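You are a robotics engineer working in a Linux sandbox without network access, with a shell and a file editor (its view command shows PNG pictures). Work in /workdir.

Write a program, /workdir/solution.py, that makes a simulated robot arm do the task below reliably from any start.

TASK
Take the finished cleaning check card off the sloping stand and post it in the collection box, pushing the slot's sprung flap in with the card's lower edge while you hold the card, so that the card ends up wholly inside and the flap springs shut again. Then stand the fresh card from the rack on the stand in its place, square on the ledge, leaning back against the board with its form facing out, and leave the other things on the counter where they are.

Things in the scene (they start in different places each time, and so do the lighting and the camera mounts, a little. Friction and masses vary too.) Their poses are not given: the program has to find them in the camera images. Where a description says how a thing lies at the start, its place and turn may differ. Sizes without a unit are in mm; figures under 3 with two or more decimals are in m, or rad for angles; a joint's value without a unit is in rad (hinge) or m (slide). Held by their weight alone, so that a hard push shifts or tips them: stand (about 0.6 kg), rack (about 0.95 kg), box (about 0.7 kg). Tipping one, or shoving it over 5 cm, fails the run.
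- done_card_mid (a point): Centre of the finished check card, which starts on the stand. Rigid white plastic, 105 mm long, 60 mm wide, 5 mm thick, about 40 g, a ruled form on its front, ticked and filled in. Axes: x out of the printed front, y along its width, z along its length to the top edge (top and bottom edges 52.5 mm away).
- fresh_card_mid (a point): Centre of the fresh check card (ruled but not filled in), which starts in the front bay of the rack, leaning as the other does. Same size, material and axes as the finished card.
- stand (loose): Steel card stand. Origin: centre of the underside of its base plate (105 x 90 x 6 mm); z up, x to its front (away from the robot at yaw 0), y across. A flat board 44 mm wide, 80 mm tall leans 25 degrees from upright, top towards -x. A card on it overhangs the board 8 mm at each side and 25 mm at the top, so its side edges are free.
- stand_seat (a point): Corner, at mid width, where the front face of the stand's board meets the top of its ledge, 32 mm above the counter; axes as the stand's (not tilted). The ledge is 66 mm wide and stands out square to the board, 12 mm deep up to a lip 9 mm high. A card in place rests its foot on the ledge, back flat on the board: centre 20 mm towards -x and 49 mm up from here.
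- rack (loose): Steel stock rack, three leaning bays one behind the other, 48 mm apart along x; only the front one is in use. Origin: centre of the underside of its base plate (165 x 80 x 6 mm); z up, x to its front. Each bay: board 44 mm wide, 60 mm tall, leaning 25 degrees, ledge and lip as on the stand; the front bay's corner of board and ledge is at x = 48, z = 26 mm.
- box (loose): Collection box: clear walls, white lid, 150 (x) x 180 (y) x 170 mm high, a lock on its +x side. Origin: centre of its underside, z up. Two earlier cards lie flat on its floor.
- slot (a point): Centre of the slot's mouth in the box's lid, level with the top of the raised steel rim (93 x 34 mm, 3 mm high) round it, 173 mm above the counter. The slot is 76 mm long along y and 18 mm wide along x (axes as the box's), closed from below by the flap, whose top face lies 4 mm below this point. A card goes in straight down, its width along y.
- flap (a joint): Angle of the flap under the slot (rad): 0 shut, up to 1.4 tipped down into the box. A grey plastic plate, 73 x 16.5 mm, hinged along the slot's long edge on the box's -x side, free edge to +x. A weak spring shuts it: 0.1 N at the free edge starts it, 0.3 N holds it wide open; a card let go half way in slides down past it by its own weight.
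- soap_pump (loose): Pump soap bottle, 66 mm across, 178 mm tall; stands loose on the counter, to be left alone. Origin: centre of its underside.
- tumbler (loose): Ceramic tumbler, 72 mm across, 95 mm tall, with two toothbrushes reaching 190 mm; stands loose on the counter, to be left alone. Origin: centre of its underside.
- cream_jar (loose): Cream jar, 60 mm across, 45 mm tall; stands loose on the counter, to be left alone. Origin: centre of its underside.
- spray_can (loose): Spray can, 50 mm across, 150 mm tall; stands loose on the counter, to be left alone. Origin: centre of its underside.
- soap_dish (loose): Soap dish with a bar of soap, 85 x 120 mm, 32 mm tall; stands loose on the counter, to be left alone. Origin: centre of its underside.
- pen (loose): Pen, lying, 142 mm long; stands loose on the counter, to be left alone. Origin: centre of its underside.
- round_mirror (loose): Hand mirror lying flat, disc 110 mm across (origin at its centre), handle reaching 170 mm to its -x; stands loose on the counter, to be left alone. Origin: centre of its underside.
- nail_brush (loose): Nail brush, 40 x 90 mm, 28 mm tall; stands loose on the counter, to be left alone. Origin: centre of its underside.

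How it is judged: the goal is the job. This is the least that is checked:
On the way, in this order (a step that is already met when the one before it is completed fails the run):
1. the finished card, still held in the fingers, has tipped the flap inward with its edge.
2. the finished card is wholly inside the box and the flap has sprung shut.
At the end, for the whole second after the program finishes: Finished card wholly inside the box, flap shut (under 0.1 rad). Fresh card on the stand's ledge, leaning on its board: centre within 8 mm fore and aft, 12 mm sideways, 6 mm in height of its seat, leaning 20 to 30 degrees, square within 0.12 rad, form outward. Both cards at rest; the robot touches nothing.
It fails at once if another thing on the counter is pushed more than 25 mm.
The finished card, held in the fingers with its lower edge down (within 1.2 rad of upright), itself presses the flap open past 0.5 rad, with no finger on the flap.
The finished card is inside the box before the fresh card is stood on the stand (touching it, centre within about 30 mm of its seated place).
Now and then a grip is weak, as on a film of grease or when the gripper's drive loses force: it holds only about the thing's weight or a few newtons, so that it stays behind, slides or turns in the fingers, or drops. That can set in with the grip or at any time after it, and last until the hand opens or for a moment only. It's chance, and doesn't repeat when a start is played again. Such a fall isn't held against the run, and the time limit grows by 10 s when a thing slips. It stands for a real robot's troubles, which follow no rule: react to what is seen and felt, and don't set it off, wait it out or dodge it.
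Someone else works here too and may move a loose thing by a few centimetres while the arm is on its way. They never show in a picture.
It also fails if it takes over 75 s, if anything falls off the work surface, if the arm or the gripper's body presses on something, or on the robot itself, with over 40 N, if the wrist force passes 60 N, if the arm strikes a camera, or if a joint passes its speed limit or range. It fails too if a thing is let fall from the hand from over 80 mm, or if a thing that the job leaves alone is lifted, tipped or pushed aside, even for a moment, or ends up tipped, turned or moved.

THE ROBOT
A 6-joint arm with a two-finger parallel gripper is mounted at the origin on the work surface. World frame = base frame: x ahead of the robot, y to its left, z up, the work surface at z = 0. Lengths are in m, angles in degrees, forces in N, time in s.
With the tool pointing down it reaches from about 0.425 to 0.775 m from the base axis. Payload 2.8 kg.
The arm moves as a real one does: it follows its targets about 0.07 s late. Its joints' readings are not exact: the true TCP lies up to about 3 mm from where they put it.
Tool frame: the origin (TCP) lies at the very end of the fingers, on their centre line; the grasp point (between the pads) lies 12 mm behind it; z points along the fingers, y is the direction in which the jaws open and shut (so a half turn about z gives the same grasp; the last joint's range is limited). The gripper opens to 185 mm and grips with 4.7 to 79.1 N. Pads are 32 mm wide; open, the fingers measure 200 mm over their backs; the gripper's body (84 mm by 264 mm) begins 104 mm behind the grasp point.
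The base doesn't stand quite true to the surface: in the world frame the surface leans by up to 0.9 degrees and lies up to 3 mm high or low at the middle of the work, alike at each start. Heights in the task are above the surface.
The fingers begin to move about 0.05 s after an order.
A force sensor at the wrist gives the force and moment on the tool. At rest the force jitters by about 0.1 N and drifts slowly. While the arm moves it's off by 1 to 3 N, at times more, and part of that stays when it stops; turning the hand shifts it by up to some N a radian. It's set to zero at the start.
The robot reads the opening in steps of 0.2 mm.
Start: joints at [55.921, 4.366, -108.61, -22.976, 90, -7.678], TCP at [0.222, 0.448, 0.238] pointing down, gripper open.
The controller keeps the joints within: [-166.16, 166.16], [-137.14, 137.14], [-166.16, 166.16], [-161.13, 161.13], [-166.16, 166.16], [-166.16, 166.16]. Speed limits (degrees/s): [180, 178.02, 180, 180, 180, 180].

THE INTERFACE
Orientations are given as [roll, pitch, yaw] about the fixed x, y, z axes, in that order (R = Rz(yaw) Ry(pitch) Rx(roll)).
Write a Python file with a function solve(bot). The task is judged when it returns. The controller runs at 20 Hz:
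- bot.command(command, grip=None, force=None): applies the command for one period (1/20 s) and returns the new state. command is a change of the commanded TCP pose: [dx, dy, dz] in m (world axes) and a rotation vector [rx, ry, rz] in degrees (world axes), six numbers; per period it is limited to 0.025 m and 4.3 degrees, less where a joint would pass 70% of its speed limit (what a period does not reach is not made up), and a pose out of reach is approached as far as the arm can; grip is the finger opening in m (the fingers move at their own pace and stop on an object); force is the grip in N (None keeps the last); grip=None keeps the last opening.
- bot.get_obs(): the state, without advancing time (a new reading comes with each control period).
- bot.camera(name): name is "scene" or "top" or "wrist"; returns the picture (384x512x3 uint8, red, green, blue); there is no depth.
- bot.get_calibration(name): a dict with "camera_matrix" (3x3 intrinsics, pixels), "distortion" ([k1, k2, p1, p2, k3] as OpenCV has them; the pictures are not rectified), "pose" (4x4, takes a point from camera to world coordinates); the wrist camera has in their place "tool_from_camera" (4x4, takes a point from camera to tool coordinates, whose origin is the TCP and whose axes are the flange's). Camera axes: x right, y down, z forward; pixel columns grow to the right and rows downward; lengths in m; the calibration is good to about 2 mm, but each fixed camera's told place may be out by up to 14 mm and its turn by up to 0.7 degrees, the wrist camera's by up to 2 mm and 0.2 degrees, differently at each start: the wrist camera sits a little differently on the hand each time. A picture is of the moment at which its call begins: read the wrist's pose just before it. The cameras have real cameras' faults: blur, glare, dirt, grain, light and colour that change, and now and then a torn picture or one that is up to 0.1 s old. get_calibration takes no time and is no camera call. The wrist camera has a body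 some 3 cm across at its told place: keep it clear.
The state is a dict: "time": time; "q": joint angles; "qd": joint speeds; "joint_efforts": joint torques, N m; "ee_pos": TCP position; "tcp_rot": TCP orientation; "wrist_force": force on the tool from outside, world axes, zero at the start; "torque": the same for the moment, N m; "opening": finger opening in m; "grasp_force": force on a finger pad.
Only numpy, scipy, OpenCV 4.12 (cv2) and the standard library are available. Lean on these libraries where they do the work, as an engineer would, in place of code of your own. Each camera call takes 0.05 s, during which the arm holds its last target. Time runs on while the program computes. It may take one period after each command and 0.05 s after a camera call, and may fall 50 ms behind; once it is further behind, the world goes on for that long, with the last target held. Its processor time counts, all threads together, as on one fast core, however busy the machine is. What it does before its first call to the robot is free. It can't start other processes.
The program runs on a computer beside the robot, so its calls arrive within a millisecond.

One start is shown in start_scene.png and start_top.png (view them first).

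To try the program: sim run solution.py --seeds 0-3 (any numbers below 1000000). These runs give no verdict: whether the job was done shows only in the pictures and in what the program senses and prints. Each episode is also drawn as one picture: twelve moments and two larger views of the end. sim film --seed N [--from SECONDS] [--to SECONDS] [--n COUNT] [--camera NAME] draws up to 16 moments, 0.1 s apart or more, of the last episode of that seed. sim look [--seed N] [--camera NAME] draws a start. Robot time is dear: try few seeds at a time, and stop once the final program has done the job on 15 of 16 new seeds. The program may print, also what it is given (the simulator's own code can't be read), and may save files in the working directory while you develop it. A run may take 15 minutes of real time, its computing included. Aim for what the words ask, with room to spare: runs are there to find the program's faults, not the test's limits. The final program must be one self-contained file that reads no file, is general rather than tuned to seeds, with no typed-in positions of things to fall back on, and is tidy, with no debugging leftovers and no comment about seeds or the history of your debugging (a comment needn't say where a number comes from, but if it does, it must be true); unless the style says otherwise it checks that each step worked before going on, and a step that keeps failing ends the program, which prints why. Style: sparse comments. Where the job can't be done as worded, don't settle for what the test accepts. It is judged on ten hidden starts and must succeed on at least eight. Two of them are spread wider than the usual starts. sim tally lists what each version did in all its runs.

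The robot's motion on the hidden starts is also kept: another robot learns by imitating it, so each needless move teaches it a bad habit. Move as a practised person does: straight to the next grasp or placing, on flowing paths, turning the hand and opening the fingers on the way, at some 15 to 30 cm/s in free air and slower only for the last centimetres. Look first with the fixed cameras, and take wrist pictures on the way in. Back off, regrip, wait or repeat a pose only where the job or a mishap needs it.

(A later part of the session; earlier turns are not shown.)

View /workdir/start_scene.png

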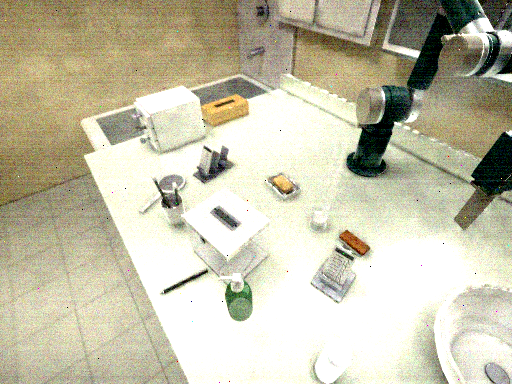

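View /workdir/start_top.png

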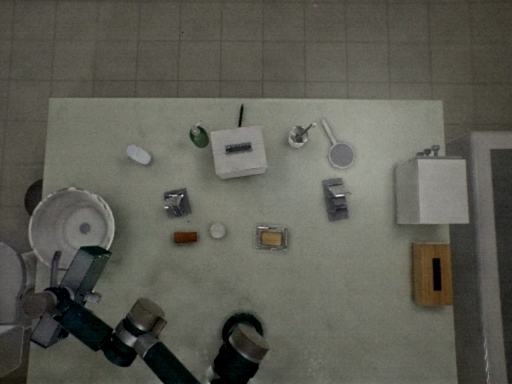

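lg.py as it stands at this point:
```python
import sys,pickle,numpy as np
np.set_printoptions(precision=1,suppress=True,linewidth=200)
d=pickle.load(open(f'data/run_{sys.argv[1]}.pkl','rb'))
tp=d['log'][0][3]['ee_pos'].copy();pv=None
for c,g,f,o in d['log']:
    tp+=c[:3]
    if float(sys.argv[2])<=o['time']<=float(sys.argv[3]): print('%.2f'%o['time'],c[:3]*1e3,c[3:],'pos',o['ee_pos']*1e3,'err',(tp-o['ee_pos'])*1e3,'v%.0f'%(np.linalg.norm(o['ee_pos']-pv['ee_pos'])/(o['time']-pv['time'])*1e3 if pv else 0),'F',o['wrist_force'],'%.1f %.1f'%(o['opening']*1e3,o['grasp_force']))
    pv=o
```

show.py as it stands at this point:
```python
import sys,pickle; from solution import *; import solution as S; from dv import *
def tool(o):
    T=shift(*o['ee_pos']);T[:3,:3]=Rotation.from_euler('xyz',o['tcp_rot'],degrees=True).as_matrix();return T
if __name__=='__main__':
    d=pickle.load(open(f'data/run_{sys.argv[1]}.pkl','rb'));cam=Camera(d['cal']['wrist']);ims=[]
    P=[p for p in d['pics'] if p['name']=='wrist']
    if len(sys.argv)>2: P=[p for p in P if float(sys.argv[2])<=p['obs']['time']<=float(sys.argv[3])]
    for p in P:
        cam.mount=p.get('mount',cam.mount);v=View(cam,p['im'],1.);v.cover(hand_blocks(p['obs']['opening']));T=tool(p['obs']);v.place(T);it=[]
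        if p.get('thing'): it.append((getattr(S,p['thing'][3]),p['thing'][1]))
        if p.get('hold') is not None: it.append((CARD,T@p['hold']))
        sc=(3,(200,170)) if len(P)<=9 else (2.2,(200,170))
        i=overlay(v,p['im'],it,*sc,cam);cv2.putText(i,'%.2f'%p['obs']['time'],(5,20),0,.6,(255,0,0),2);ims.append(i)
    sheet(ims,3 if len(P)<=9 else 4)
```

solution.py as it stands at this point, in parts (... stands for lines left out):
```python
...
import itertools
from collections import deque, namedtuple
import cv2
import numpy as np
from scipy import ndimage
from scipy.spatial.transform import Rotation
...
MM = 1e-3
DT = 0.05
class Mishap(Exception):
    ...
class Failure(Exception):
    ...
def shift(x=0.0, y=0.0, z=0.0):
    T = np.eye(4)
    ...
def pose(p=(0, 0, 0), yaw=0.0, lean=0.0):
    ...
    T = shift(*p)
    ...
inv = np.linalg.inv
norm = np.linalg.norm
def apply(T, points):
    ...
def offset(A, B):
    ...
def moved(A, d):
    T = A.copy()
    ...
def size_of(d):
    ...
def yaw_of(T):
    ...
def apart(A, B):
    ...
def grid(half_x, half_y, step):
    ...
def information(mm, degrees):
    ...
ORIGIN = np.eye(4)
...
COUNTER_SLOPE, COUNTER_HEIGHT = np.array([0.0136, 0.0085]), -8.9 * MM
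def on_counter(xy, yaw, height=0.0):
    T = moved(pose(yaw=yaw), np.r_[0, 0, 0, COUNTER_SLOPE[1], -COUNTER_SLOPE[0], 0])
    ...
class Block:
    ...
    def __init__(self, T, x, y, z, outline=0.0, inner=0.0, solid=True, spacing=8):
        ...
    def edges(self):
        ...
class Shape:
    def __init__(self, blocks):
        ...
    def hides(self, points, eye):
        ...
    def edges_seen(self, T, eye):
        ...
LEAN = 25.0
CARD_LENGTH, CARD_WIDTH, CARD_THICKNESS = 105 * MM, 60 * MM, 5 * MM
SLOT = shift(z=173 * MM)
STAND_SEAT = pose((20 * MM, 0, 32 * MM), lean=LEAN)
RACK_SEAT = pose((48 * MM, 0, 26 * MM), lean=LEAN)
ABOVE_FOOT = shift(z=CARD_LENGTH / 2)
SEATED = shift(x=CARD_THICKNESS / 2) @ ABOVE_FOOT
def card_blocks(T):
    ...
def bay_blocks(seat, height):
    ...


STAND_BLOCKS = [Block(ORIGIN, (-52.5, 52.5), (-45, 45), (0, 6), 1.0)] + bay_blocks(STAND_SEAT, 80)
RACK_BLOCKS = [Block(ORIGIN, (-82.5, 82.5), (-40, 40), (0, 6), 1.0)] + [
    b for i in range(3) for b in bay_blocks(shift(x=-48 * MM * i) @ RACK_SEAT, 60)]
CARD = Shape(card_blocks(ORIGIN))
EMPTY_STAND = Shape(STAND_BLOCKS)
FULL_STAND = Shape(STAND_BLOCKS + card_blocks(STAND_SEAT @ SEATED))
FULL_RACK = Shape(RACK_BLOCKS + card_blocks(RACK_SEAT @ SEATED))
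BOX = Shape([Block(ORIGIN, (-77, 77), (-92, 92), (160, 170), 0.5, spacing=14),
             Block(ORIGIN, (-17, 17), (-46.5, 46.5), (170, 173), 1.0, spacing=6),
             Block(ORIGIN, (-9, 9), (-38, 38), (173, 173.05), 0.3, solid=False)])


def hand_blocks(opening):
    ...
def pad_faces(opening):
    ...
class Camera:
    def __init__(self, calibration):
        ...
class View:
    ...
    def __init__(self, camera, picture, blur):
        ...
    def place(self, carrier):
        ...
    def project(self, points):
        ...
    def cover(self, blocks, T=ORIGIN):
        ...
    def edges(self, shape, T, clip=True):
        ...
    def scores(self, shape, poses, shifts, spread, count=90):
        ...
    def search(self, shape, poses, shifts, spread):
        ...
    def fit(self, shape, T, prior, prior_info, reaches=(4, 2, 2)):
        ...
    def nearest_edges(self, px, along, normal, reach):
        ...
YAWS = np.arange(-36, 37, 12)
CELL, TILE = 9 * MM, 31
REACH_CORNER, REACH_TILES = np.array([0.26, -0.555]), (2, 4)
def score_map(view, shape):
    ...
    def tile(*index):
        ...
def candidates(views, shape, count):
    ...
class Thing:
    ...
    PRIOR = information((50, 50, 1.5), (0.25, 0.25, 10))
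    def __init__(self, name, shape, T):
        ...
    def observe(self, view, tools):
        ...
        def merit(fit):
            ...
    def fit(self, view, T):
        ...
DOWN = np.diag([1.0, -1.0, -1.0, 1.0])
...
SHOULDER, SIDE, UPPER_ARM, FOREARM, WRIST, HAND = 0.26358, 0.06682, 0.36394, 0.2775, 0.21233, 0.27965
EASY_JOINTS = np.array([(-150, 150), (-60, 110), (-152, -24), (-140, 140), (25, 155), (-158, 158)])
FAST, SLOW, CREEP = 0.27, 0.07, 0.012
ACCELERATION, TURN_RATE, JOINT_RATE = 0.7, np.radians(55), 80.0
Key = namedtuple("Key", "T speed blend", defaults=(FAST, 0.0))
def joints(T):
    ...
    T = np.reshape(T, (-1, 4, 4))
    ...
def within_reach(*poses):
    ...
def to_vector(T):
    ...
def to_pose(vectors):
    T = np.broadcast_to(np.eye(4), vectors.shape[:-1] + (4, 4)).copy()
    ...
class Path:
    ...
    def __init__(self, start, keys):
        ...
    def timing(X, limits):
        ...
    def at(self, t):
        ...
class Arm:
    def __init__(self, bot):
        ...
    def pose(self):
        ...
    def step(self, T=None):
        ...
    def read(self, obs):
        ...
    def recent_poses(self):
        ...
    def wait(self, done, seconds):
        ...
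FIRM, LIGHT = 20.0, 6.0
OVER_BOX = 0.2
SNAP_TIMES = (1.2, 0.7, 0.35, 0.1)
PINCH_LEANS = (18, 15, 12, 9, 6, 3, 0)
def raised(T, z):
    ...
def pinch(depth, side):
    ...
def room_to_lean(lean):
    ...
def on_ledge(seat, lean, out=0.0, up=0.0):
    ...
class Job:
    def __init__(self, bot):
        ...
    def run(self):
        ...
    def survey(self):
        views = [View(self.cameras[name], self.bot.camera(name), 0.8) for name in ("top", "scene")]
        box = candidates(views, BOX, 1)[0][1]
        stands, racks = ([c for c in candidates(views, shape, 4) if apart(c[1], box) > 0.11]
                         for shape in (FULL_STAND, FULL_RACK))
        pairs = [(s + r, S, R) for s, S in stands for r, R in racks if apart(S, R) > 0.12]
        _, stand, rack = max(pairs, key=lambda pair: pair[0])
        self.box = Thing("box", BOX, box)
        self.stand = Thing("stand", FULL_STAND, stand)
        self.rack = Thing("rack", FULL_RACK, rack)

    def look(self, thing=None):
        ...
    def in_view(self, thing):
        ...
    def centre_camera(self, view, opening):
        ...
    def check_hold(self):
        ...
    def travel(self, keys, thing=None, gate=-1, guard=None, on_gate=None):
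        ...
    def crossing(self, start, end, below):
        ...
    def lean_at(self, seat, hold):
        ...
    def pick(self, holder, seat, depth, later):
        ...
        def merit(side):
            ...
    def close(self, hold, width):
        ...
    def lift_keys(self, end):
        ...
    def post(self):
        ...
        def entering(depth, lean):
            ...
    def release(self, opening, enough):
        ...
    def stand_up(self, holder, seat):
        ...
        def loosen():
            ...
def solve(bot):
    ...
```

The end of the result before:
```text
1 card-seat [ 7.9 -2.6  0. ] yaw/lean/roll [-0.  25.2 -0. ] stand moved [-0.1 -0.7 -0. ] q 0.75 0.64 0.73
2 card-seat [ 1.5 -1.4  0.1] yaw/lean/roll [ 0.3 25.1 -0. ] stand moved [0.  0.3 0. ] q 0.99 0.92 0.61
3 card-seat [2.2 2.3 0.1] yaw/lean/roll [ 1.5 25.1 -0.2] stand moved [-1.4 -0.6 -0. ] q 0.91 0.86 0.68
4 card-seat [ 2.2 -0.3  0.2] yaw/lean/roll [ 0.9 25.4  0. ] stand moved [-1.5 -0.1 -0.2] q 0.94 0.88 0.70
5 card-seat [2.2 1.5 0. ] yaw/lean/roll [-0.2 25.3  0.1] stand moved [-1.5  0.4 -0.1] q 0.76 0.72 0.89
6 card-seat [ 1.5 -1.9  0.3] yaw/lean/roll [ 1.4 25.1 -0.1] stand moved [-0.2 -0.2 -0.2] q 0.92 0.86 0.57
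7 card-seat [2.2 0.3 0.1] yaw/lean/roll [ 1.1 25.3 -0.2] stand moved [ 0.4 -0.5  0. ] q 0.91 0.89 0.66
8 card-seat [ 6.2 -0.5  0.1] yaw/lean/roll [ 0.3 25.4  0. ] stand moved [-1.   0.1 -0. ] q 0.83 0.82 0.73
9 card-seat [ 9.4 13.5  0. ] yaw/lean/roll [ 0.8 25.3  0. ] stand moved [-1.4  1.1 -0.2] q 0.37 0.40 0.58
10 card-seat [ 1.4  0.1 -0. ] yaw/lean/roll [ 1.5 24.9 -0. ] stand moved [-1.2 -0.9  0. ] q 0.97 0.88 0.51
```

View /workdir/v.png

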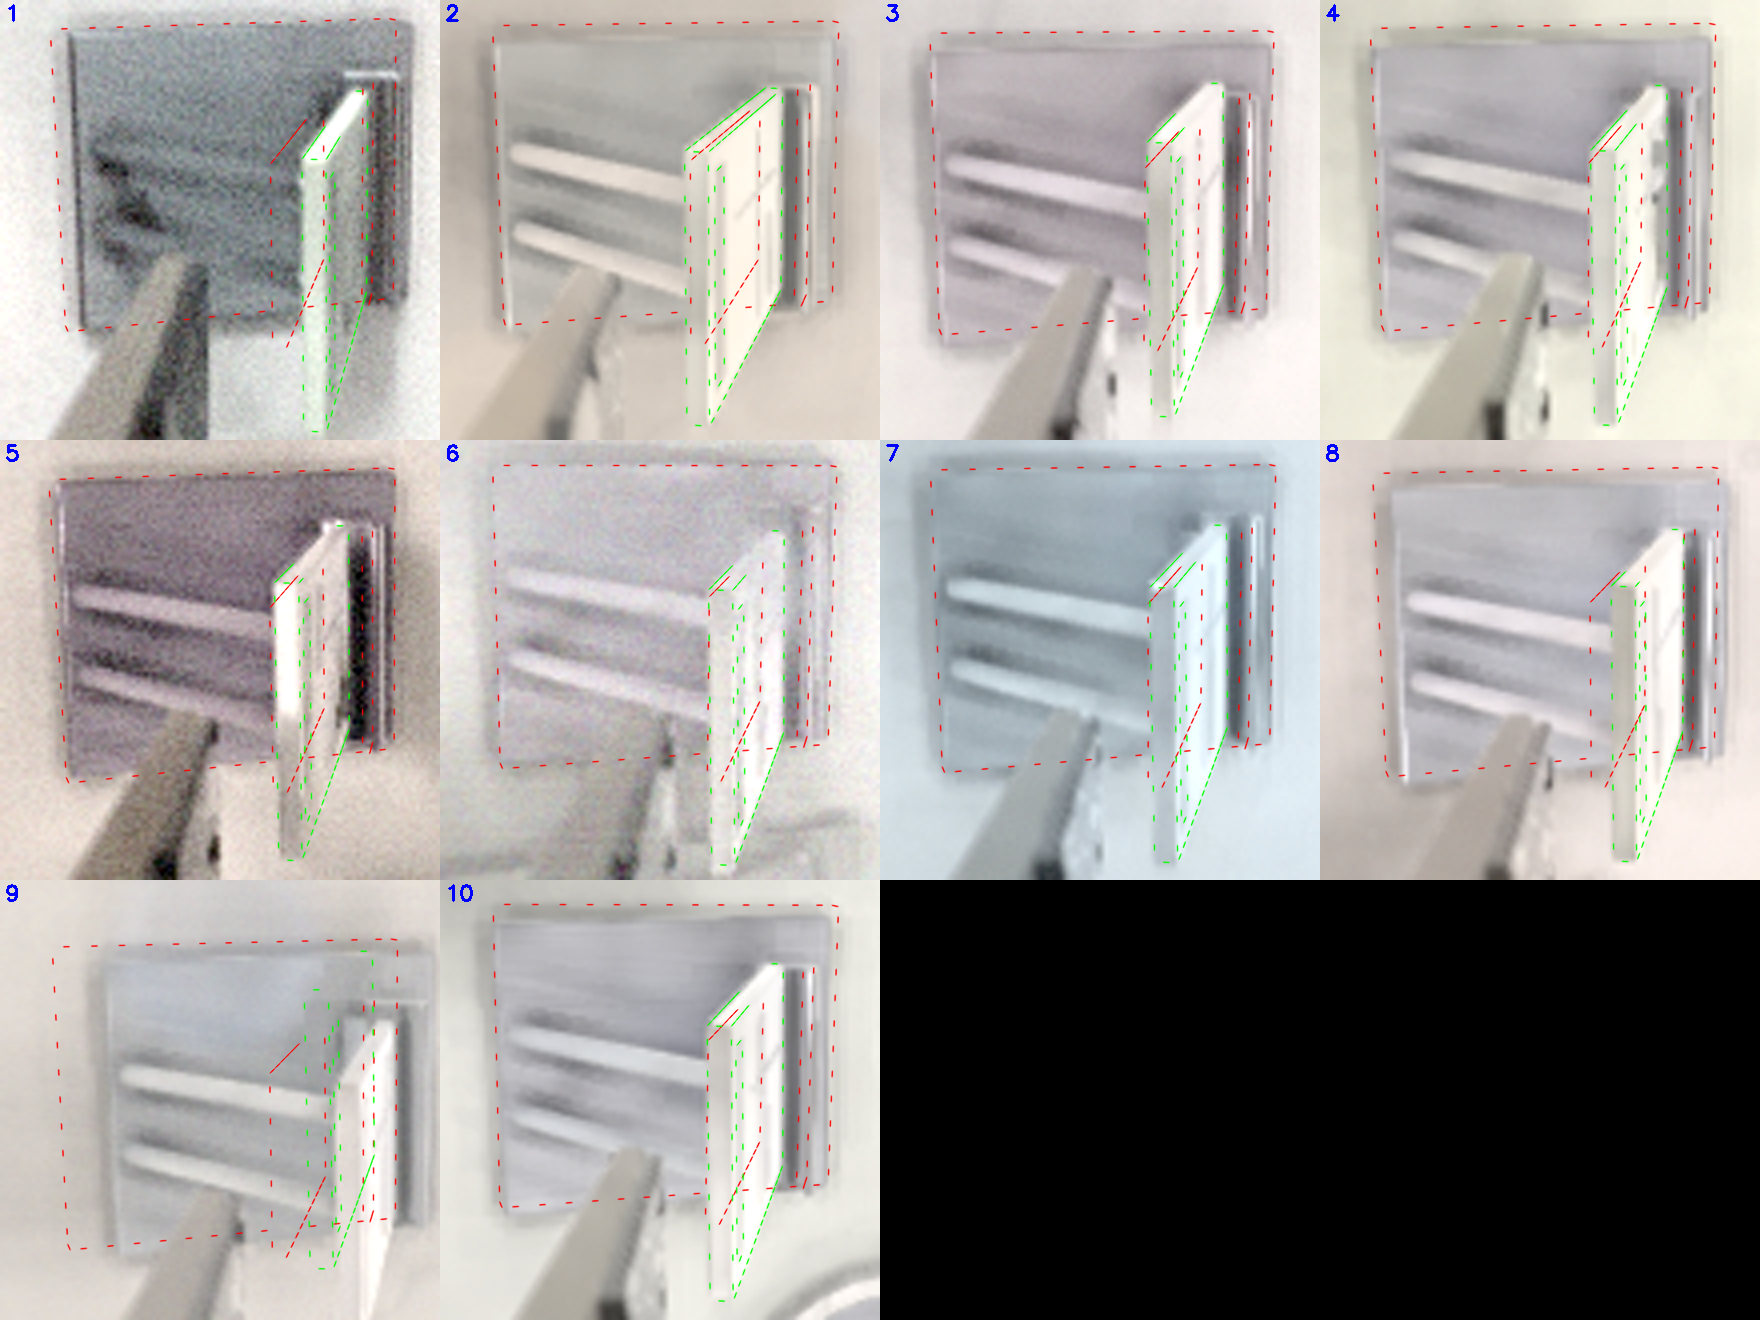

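```bash
cd /workdir; python3 lg.py 9 13.5 15.3; python3 lg.py 8 14 15.1; sim film --seed 9 --from 13.7 --to 15.2 --n 16 --camera wrist
```

```text
13.50 [ 1.8 -0.1 -5.7] [-0.   0.  -0.1] pos [553.3 353.5 173.3] err [  1.6  -2.7 -13.5] v107 F [-0.5  0.4  0.3] 4.9 20.0
13.55 [ 1.7  0.  -5.3] [-0.  0. -0.] pos [555.3 354.5 167.7] err [  1.3  -3.7 -13.1] v122 F [-0.1  1.2  0. ] 4.9 20.0
13.60 [ 2.4  0.3 -7.7] [-0.  0. -0.] pos [556.9 354.9 161.7] err [  2.1  -3.7 -14.9] v123 F [-0.2  0.8  0. ] 4.9 20.0
13.70 [ 2.1 -0.  -6.1] [-0.  -0.   0.1] pos [558.9 354.8 150.1] err [ 2.2 -3.6 -9.4] v118 F [-0.6  0.8 -2. ] 4.9 20.0
13.75 [ 1.2 -0.1 -3.1] [-0.  -0.   0.1] pos [560.7 354.7 147. ] err [ 1.5 -3.7 -9.3] v72 F [-0.   0.8  0.5] 5.0 6.0
13.80 [ 1.1 -0.  -2.9] [-0.  -0.   0.1] pos [562.1 354.  142.8] err [ 1.2 -3.  -8. ] v90 F [-0.   0.6 -0.4] 5.0 6.0
13.85 [ 1.   0.1 -2.9] [-0. -0.  0.] pos [563.1 353.3 138.5] err [ 1.2 -2.2 -6.6] v88 F [ 0.1  0.3 -0.8] 5.0 6.0
13.90 [ 1.   0.1 -2.9] [-0. -0.  0.] pos [564.  352.6 134.8] err [ 1.3 -1.4 -5.7] v78 F [-0.1 -0.  -0.4] 5.0 6.0
13.95 [ 1.   0.2 -2.8] [-0. -0.  0.] pos [564.7 352.1 131.2] err [ 1.5 -0.8 -4.9] v74 F [-0.2  0.3  0.3] 5.0 4.9
14.00 [ 0.9  0.2 -2.6] [-0. -0.  0.] pos [565.3 351.7 127.5] err [ 1.9 -0.2 -3.8] v74 F [-0.4  0.5 -0. ] 5.0 4.2
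14.05 [ 0.7  0.1 -2. ] [-0. -0.  0.] pos [565.7 351.5 124. ] err [ 2.1  0.2 -2.3] v71 F [-1.2 -0.   1. ] 5.0 6.0
14.10 [ 0.5  0.1 -1.4] [-0. -0.  0.] pos [567.  352.  122.7] err [ 1.3 -0.2 -2.4] v39 F [-2.2  0.8  6.1] 5.0 6.0
14.15 [ 0.4  0.1 -1.2] [-0. -0.  0.] pos [568.2 352.3 121.9] err [ 0.5 -0.5 -2.7] v29 F [-1.9  0.1  6.8] 5.2 6.1
14.20 [ 0.4  0.1 -1.1] [-0. -0.  0.] pos [568.9 352.5 121. ] err [ 0.1 -0.5 -2.9] v23 F [-2.1 -0.   6.5] 5.4 6.2
14.25 [ 0.3  0.1 -0.8] [-0. -0.  0.] pos [569.3 352.5 120.1] err [-0.  -0.5 -2.8] v20 F [-2.2  0.1  6.1] 5.6 6.2
14.30 [ 0.2  0.  -0.6] [-0. -0.  0.] pos [569.5 352.5 119.1] err [-0.1 -0.5 -2.5] v19 F [-2.   0.1  5.3] 5.8 6.3
14.35 [ 0.1  0.  -0.3] [-0. -0.  0.] pos [569.6 352.5 118.3] err [-0.1 -0.4 -1.9] v17 F [-1.6  0.2  4.9] 6.0 6.4
14.40 [0. 0. 0.] [0. 0. 0.] pos [569.8 352.6 118. ] err [-0.3 -0.5 -1.7] v7 F [-1.9 -0.3  7.1] 6.0 6.4
14.45 [0. 0. 0.] [0. 0. 0.] pos [569.8 352.5 117.6] err [-0.2 -0.4 -1.2] v9 F [-0.   0.2  0.7] 10.1 0.0
14.50 [0. 0. 0.] [0. 0. 0.] pos [569.8 352.4 117.3] err [-0.2 -0.3 -0.9] v6 F [ 0.   0.1 -0. ] 17.8 0.0
14.55 [0. 0. 0.] [0. 0. 0.] pos [569.8 352.3 117.2] err [-0.2 -0.3 -0.8] v2 F [-0.1  0.3  0.2] 26.4 0.0
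14.60 [0. 0. 0.] [0. 0. 0.] pos [569.8 352.3 117.2] err [-0.2 -0.3 -0.8] v0 F [-0.3  0.3  0.1] 35.5 0.0
14.65 [-0.1 -0.   0.4] [-0.  0. -0.] pos [569.8 352.3 117.2] err [-0.3 -0.3 -0.4] v0 F [-0.2  0.1  0. ] 44.1 0.0
14.70 [-0.3 -0.1  1. ] [ 0.  0. -0.] pos [569.8 352.3 117.2] err [-0.7 -0.4  0.6] v0 F [-0.1  0.3  0.1] 47.7 0.0
14.75 [-0.8 -0.2  2.4] [-0.  0. -0.] pos [569.7 352.3 117.1] err [-1.4 -0.5  3. ] v2 F [-0.   0.1 -0. ] 49.0 0.0
14.80 [-1.4 -0.3  4.1] [-0.  0. -0.] pos [569.1 351.9 117.8] err [-2.2 -0.5  6.4] v19 F [-0.2  0.4 -1.8] 49.4 0.0
14.85 [-1.9 -0.4  5.8] [-0.  0. -0.] pos [568.6 351.7 121.3] err [-3.6 -0.6  8.8] v70 F [ 0.5  0.5 -0.9] 49.6 0.0
14.90 [-2.5 -0.6  7.4] [-0.  0. -0.] pos [567.7 351.2 127.4] err [-5.2 -0.7 10.1] v124 F [ 0.5  0.6 -0.2] 49.6 0.0
14.95 [-2.8 -0.6  8.5] [-0.  0. -0.] pos [566.  350.2 135. ] err [-6.3 -0.4 11. ] v158 F [ 0.4  0.6 -0.8] 49.6 0.0
15.00 [-2.8 -0.6  8.3] [-0.  0. -0.] pos [563.7 349.2 143.9] err [-6.9  0.  10.5] v183 F [ 0.7  1.2 -0. ] 49.6 0.0
15.05 [-2.3 -0.5  7. ] [-0.  0. -0.] pos [561.4 348.5 153.2] err [-6.8  0.2  8.1] v194 F [-0.1  1.3  0.5] 49.6 0.0
15.10 [-1.8 -0.4  5.3] [-0.  0. -0.] pos [559.3 348.1 162.1] err [-6.5  0.2  4.5] v182 F [-0.4  0.9  0.8] 49.6 0.0
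15.15 [-1.2 -0.3  3.5] [-0.  0. -0.] pos [557.7 347.8 169.3] err [-6.1  0.3  0.9] v147 F [0.1 0.2 2.2] 49.6 0.0
15.20 [-0.7 -0.1  2. ] [-0.  0. -0.] pos [556.3 347.5 174. ] err [-5.4  0.4 -1.9] v98 F [-0.8  0.5  1.9] 49.6 0.0
15.25 [-0.3 -0.1  0.8] [ 0.  0. -0.] pos [555.  347.4 176.1] err [-4.3  0.4 -3.2] v50 F [-0.4  0.2  1.1] 49.6 0.0
14.01 [ 1.6 -1.4 -5.1] [-0.  0. -0.] pos [545.4 187.4 145.4] err [-0.7 -2.4 -9.1] v113 F [ 0.1  0.2 -2.1] 4.9 20.0
14.06 [ 1.  -0.9 -2.8] [-0.  0. -0.] pos [546.8 186.9 142.9] err [-1.1 -2.8 -9.4] v59 F [0.3 0.5 0.2] 5.0 6.0
14.11 [ 1.  -0.6 -2.8] [-0.  0. -0.] pos [547.8 186.  139.5] err [-1.2 -2.4 -8.8] v75 F [ 0.2  0.3 -0.3] 5.0 6.0
14.16 [ 1.  -0.4 -2.8] [-0.  0. -0.] pos [548.4 185.  135.6] err [-0.7 -1.8 -7.7] v81 F [ 0.1 -0.6 -0.9] 5.0 6.0
14.21 [ 1.  -0.2 -2.8] [-0.  0. -0.] pos [549.  184.3 131.9] err [-0.3 -1.4 -6.9] v75 F [ 0.6 -0.1 -0.4] 5.0 6.0
14.26 [ 0.9 -0.1 -2.7] [-0.  0. -0.] pos [549.6 183.9 128.4] err [-0.1 -1.1 -6.1] v71 F [ 0.9 -0.2 -0.4] 5.0 4.0
14.31 [ 0.7 -0.1 -2.2] [-0.  0. -0.] pos [550.2 183.6 125. ] err [ 0.1 -0.8 -4.9] v69 F [ 0.9  0.  -0.6] 5.0 3.3
14.36 [ 0.5 -0.  -1.5] [-0.  0. -0.] pos [550.5 183.3 121.9] err [ 0.3 -0.6 -3.3] v64 F [ 0.8  0.5 -0.8] 5.0 6.0
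14.41 [ 0.4 -0.  -1.2] [-0.  0. -0.] pos [550.7 183.1 119.5] err [ 0.5 -0.4 -2.1] v49 F [ 1.5 -0.1 -1. ] 5.0 6.0
14.46 [ 0.4 -0.  -1.1] [-0.  0. -0.] pos [551. 183. 118.] err [ 0.5 -0.3 -1.7] v31 F [ 1.5  0.1 -0.1] 5.0 6.0
14.51 [ 0.3 -0.  -0.9] [-0.  0. -0.] pos [551.6 182.9 117.5] err [ 0.2 -0.2 -2.1] v16 F [-1.5 -1.2  9. ] 5.0 6.0
14.56 [ 0.2 -0.  -0.6] [-0.  0. -0.] pos [552.1 182.9 117.2] err [-0.  -0.3 -2.4] v11 F [-2.4 -0.7  9.3] 5.0 6.0
14.61 [ 0.1 -0.  -0.4] [-0.  0. -0.] pos [552.3 182.9 116.7] err [-0.1 -0.3 -2.4] v10 F [-2.  -0.1  9.2] 5.0 6.1
14.66 [0. 0. 0.] [0. 0. 0.] pos [552.3 183.1 116.2] err [-0.1 -0.4 -1.9] v10 F [-1.9 -0.1  8.4] 5.2 6.1
14.71 [0. 0. 0.] [0. 0. 0.] pos [552.1 183.1 115.6] err [ 0.1 -0.4 -1.2] v14 F [1.2 0.2 1.4] 9.3 0.0
14.76 [0. 0. 0.] [0. 0. 0.] pos [552.  183.  115.2] err [ 0.2 -0.4 -0.8] v8 F [ 1.1 -0.   0.5] 17.0 0.0
14.81 [0. 0. 0.] [0. 0. 0.] pos [552.  183.  115.1] err [ 0.2 -0.4 -0.7] v2 F [0.9 0.  0.1] 25.6 0.0
14.86 [0. 0. 0.] [0. 0. 0.] pos [552.  183.  115.1] err [ 0.3 -0.4 -0.7] v1 F [ 0.7 -0.1 -0. ] 34.8 0.0
14.91 [-0.1  0.   0.4] [0. 0. 0.] pos [552.  183.  115.1] err [ 0.1 -0.4 -0.3] v0 F [ 0.4 -0.1 -0.3] 43.6 0.0
14.96 [-0.4  0.   1. ] [ 0. -0. -0.] pos [552.  183.  115.1] err [-0.2 -0.4  0.7] v0 F [ 0.6 -0.2 -0. ] 47.5 0.0
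15.01 [-0.8  0.   2.4] [ 0.  0. -0.] pos [551.4 182.9 114.5] err [-0.5 -0.2  3.7] v15 F [ 0.4 -0.3 -0.7] 48.8 0.0
15.06 [-1.4  0.1  4.1] [ 0.  0. -0.] pos [550.6 182.7 115.1] err [-1.   0.1  7.2] v21 F [ 0.5  0.  -1.7] 49.4 0.0
picture: /workdir/pics/part_2_9.png
```

```bash
cd /workdir; cat > t6.py <<'E'
from show import *
np.set_printoptions(precision=1,suppress=True,linewidth=200)
for s in sys.argv[1:]:
    d=pickle.load(open(f'data/run_{s}.pkl','rb'));cam=Camera(d['cal']['wrist'])
    P=[p for p in d['pics'] if p['name']=='wrist' and p.get('thing')]
    p=[q for q in P if q['thing'][0]=='stand'][-1];T=p['thing'][1];hold=p['hold']
    R=[q for q in P if q['thing'][0]=='rack'][-1]['thing'][1]
    L=[l[3] for l in d['log'] if l[3]['time']>p['obs']['time']+.25 and l[3]['opening']<.007]
    f0=np.median([o['wrist_force'][2] for o in L[:6]])
    c=next((o for o in L if o['wrist_force'][2]-f0>2.5),None)
    foot=(inv(T@STAND_SEAT)@tool(c or L[-1])@hold@inv(ABOVE_FOOT))[:3,3]*1e3
    zs=[]
    for nm in('stand','box','rack'):
      for last in ([q for q in P if q['thing'][0]==nm and q['thing'][3]!='EMPTY_STAND' and (nm!='box' or q['hold'] is None)][-1:]):
        cam.mount=last['mount'];v=View(cam,last['im'],1.);v.cover(hand_blocks(last['obs']['opening']));v.place(tool(last['obs']));X=last['thing'][1]
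        Y,q=v.fit(getattr(S,last['thing'][3]),X,X,information((50,50,30),(.2,.2,10)));zs.append((Y[2,3]-on_counter(Y[:2,3],0)[2,3])*1e3)
    print(s,'touch' if c else 'none ',foot,'stand',T[:2,3]*1e3,'rack',R[:2,3]*1e3,'dz used %.1f %.1f'%tuple((X[2,3]-on_counter(X[:2,3],0)[2,3])*1e3 for X in(T,R)),'free z',np.array(zs))
E
python3 t6.py 3 4 5 6 7 8 9 10
```

```text
3 touch [ 3.8  0.8 -0.4] stand [ 610.4 -313.9] rack [542.4 302.5] dz used -0.1 0.0 free z [-0.8  5.4 -0.5]
4 touch [ 3.1  1.1 -0.2] stand [ 515.6 -217. ] rack [487.4 355.9] dz used -0.0 0.1 free z [-2.7  2.2  0.5]
5 touch [ 3.8  0.8 -0.4] stand [412.6 318.3] rack [ 427.3 -217.7] dz used -0.1 -0.5 free z [-8.4  3.2 -1.8]
6 touch [3.1 0.  0. ] stand [596.3 232.3] rack [ 566.  -400.5] dz used 0.0 -0.1 free z [11.8 -0.4 -0.7]
7 touch [ 3.9  1.  -0.6] stand [ 492.6 -326.2] rack [440.6 303.3] dz used -0.1 0.1 free z [-3.8 -0.3 -0.3]
8 touch [3.7 0.4 1.7] stand [557.3 183.4] rack [ 495.9 -404.2] dz used 0.1 -0.2 free z [-0.7 -0.3 -0.4]
9 touch [3.3 0.6 5.4] stand [574.8 353.8] rack [ 522.2 -278.7] dz used 0.1 -0.1 free z [ 6.3  3.8 -3.7]
10 touch [ 3.2  1.  -0.4] stand [ 617.5 -273.1] rack [614.7 239.3] dz used 0.2 -0.2 free z [ 2.2 -1.  -0.7]
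```

```bash
cd /workdir; cat > t7.py <<'E'
from show import *
ims=[]
for s in sys.argv[1:]:
    d=pickle.load(open(f'data/run_{s}.pkl','rb'));cam=Camera(d['cal']['wrist'])
    P=[p for p in d['pics'] if p['name']=='wrist' and p.get('thing')]
    for p in [q for q in P if q['thing'][0]=='stand'][-2:]:
        cam.mount=p['mount'];v=View(cam,p['im'],1.);T=tool(p['obs']);v.place(T)
        ims.append(overlay(v,p['im'],[(EMPTY_STAND,p['thing'][1]),(CARD,T@p['hold'])],5,(90,120),cam))
sheet(ims,4)
E
python3 t7.py 9 8 1 10; sim film --seed 9 --from 13.7 --to 14.8 --n 12 --camera scene
```

View /workdir/v.png

View /workdir/pics/part_2_9.png

```text
picture: /workdir/pics/part_3_9.png
```

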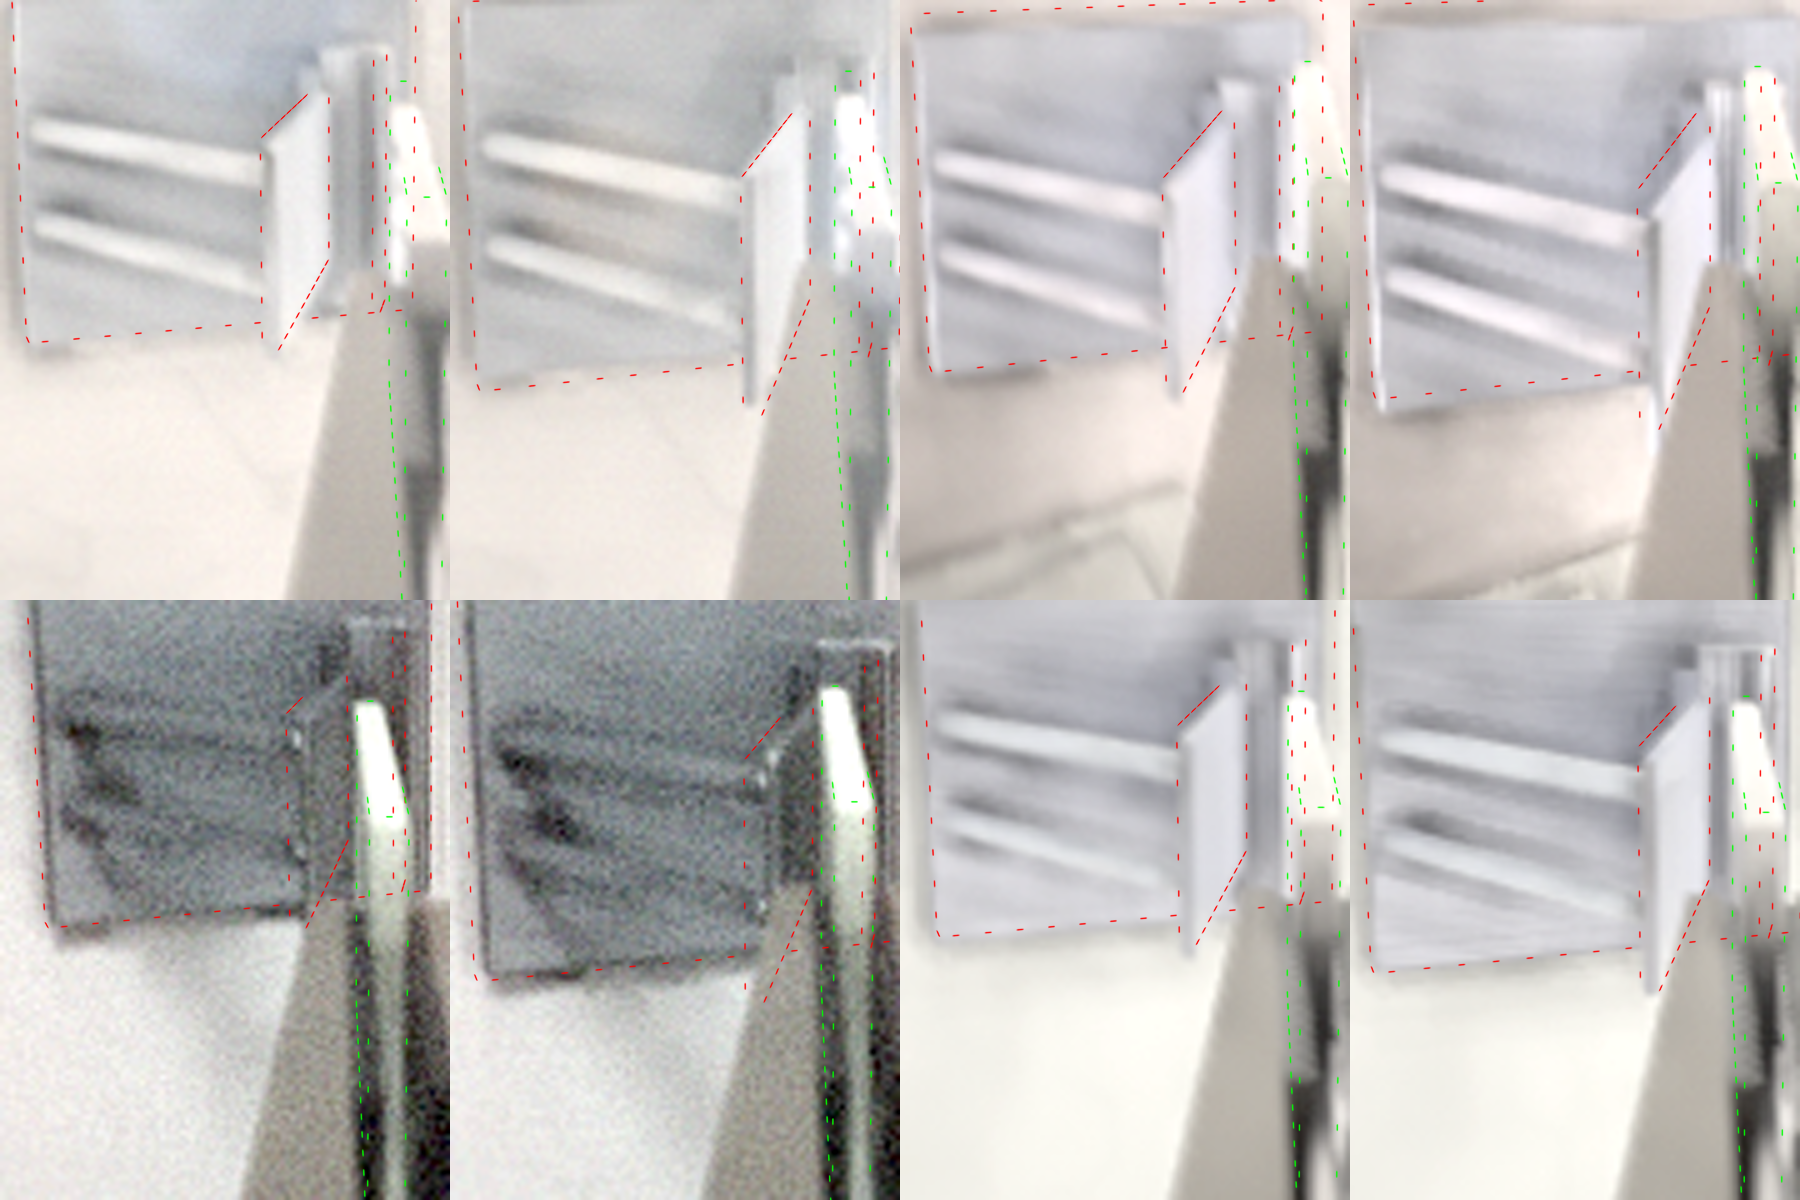

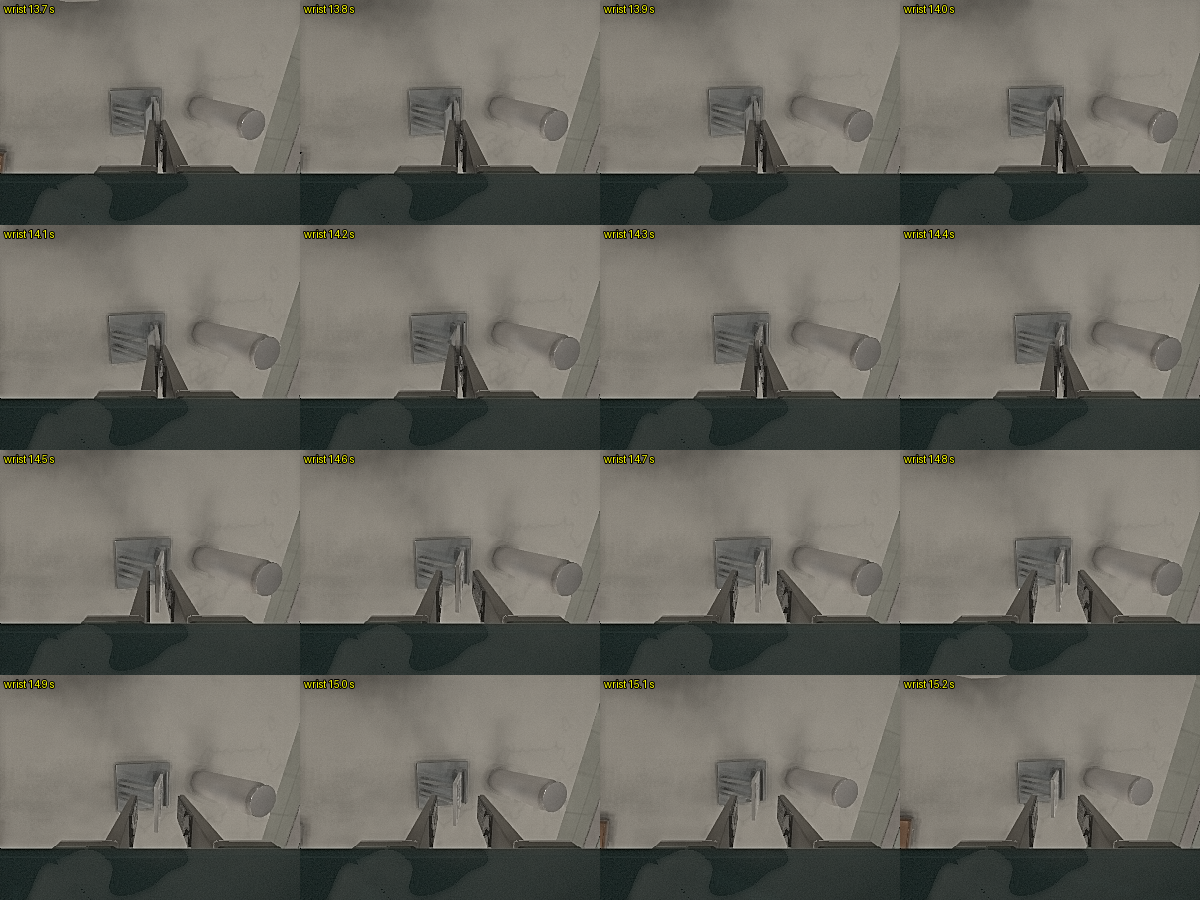

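```bash
cd /workdir; cat > t8.py <<'E'
from show import *
np.set_printoptions(precision=3,suppress=True,linewidth=200)
V={'FULL_STAND':[],'EMPTY_STAND':[],'FULL_RACK':[]}
for s in range(1,11):
    d=pickle.load(open(f'data/run_{s}.pkl','rb'))
    for k in V:
        p=[q for q in d['pics'] if q.get('thing') and q['thing'][3]==k][-1]
        cam=Camera(d['cal']['wrist']);cam.mount=p['mount']
        v=View(cam,p['im'],.8);v.cover(hand_blocks(p['obs']['opening']))
        if p['hold'] is not None: v.cover(CARD.solids,p['hold'])
        v.place(tool(p['obs']));V[k].append((v,p['thing'][1]))
g=grid(.005,.005,.0005)
def best(v,sh,T): 
    T,_=v.search(sh,[moved(T,np.r_[0,0,0,0,0,a]) for a in np.radians([-1,0,1])],g,0);return T
def rel(k,A,B):
    out=[]
    for v,T in V[k]:
        a=best(v,A,T);b=best(v,B,T);out.append((inv(a)@b)[:2,3]*1e3)
    print(k,np.array(out).T.round(1),np.median(out,0).round(1))
def only(blocks,idx):
    sh=Shape(blocks);sh.rows=np.array([r for i in idx for r in blocks[i].edges()]);return sh
FS=STAND_BLOCKS+card_blocks(STAND_SEAT@SEATED);FR=RACK_BLOCKS+card_blocks(RACK_SEAT@SEATED)
print('card vs plate');rel('FULL_STAND',only(FS,[0]),only(FS,[4,5]));rel('FULL_RACK',only(FR,[0]),only(FR,[10,11]))
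print('board vs plate');rel('EMPTY_STAND',only(STAND_BLOCKS,[0]),only(STAND_BLOCKS,[1]));rel('FULL_RACK',only(FR,[0]),only(FR,[4,7]))
print('card vs boards');rel('FULL_RACK',only(FR,[4,7]),only(FR,[10,11]))
E
python3 t8.py; python3 - <<'E'
import cv2,glob,numpy as np
o=[]
for s in (3,5,7,10):
    i=cv2.imread(f'/workdir/pics/film_37_{s}.png')[675:][160:290,215:345].astype(float);o.append(cv2.resize(np.clip(i*250/np.percentile(i,99),0,255).astype('u1'),None,fx=7,fy=7,interpolation=cv2.INTER_CUBIC))
cv2.imwrite('/workdir/v.png',np.vstack([np.hstack(o[:2]),np.hstack(o[2:])]))
E
```

View /workdir/v.png

```text
card vs plate
FULL_STAND [[ 2.7  0.8  3.4  0.2  3.5 -0.5  3.2  3.1  1.5  5.8]
 [-2.3 -3.9  0.7  1.6  4.9  5.5  1.  -1.3 -0.3  4. ]] [2.9 0.8]
FULL_RACK [[ 0.5 -1.1  0.1 -0.4 -0.3  0.2  0.1 -3.   2.6 -0.4]
 [ 0.5 -2.2 -3.5 -7.   2.  -2.1  3.  -4.4 -5.  -6.6]] [-0.1 -2.9]
board vs plate
EMPTY_STAND [[ 2.4  5.1  1.4  0.7  1.8  5.8  2.   1.3 -0.9  4.1]
 [-5.8 -3.9 -4.8 -4.9 -1.1  2.1 -0.3 -3.9 -4.4 -2.7]] [ 1.9 -3.9]
FULL_RACK [[-1.5  1.5  0.1  0.6  0.1 -0.2 -0.3 -2.5  3.8 -0.2]
 [-0.5 -2.8 -4.5 -4.5 -0.5 -4.   2.  -4.3 -3.3 -3.5]] [-0.1 -3.4]
card vs boards
FULL_RACK [[ 2.  -2.6 -0.  -0.9 -0.4  0.3  0.4 -0.5 -1.1 -0.2]
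 [ 1.   0.6  1.  -2.5  2.5  2.   1.1 -0.1 -1.8 -3. ]] [-0.3  0.8]
```

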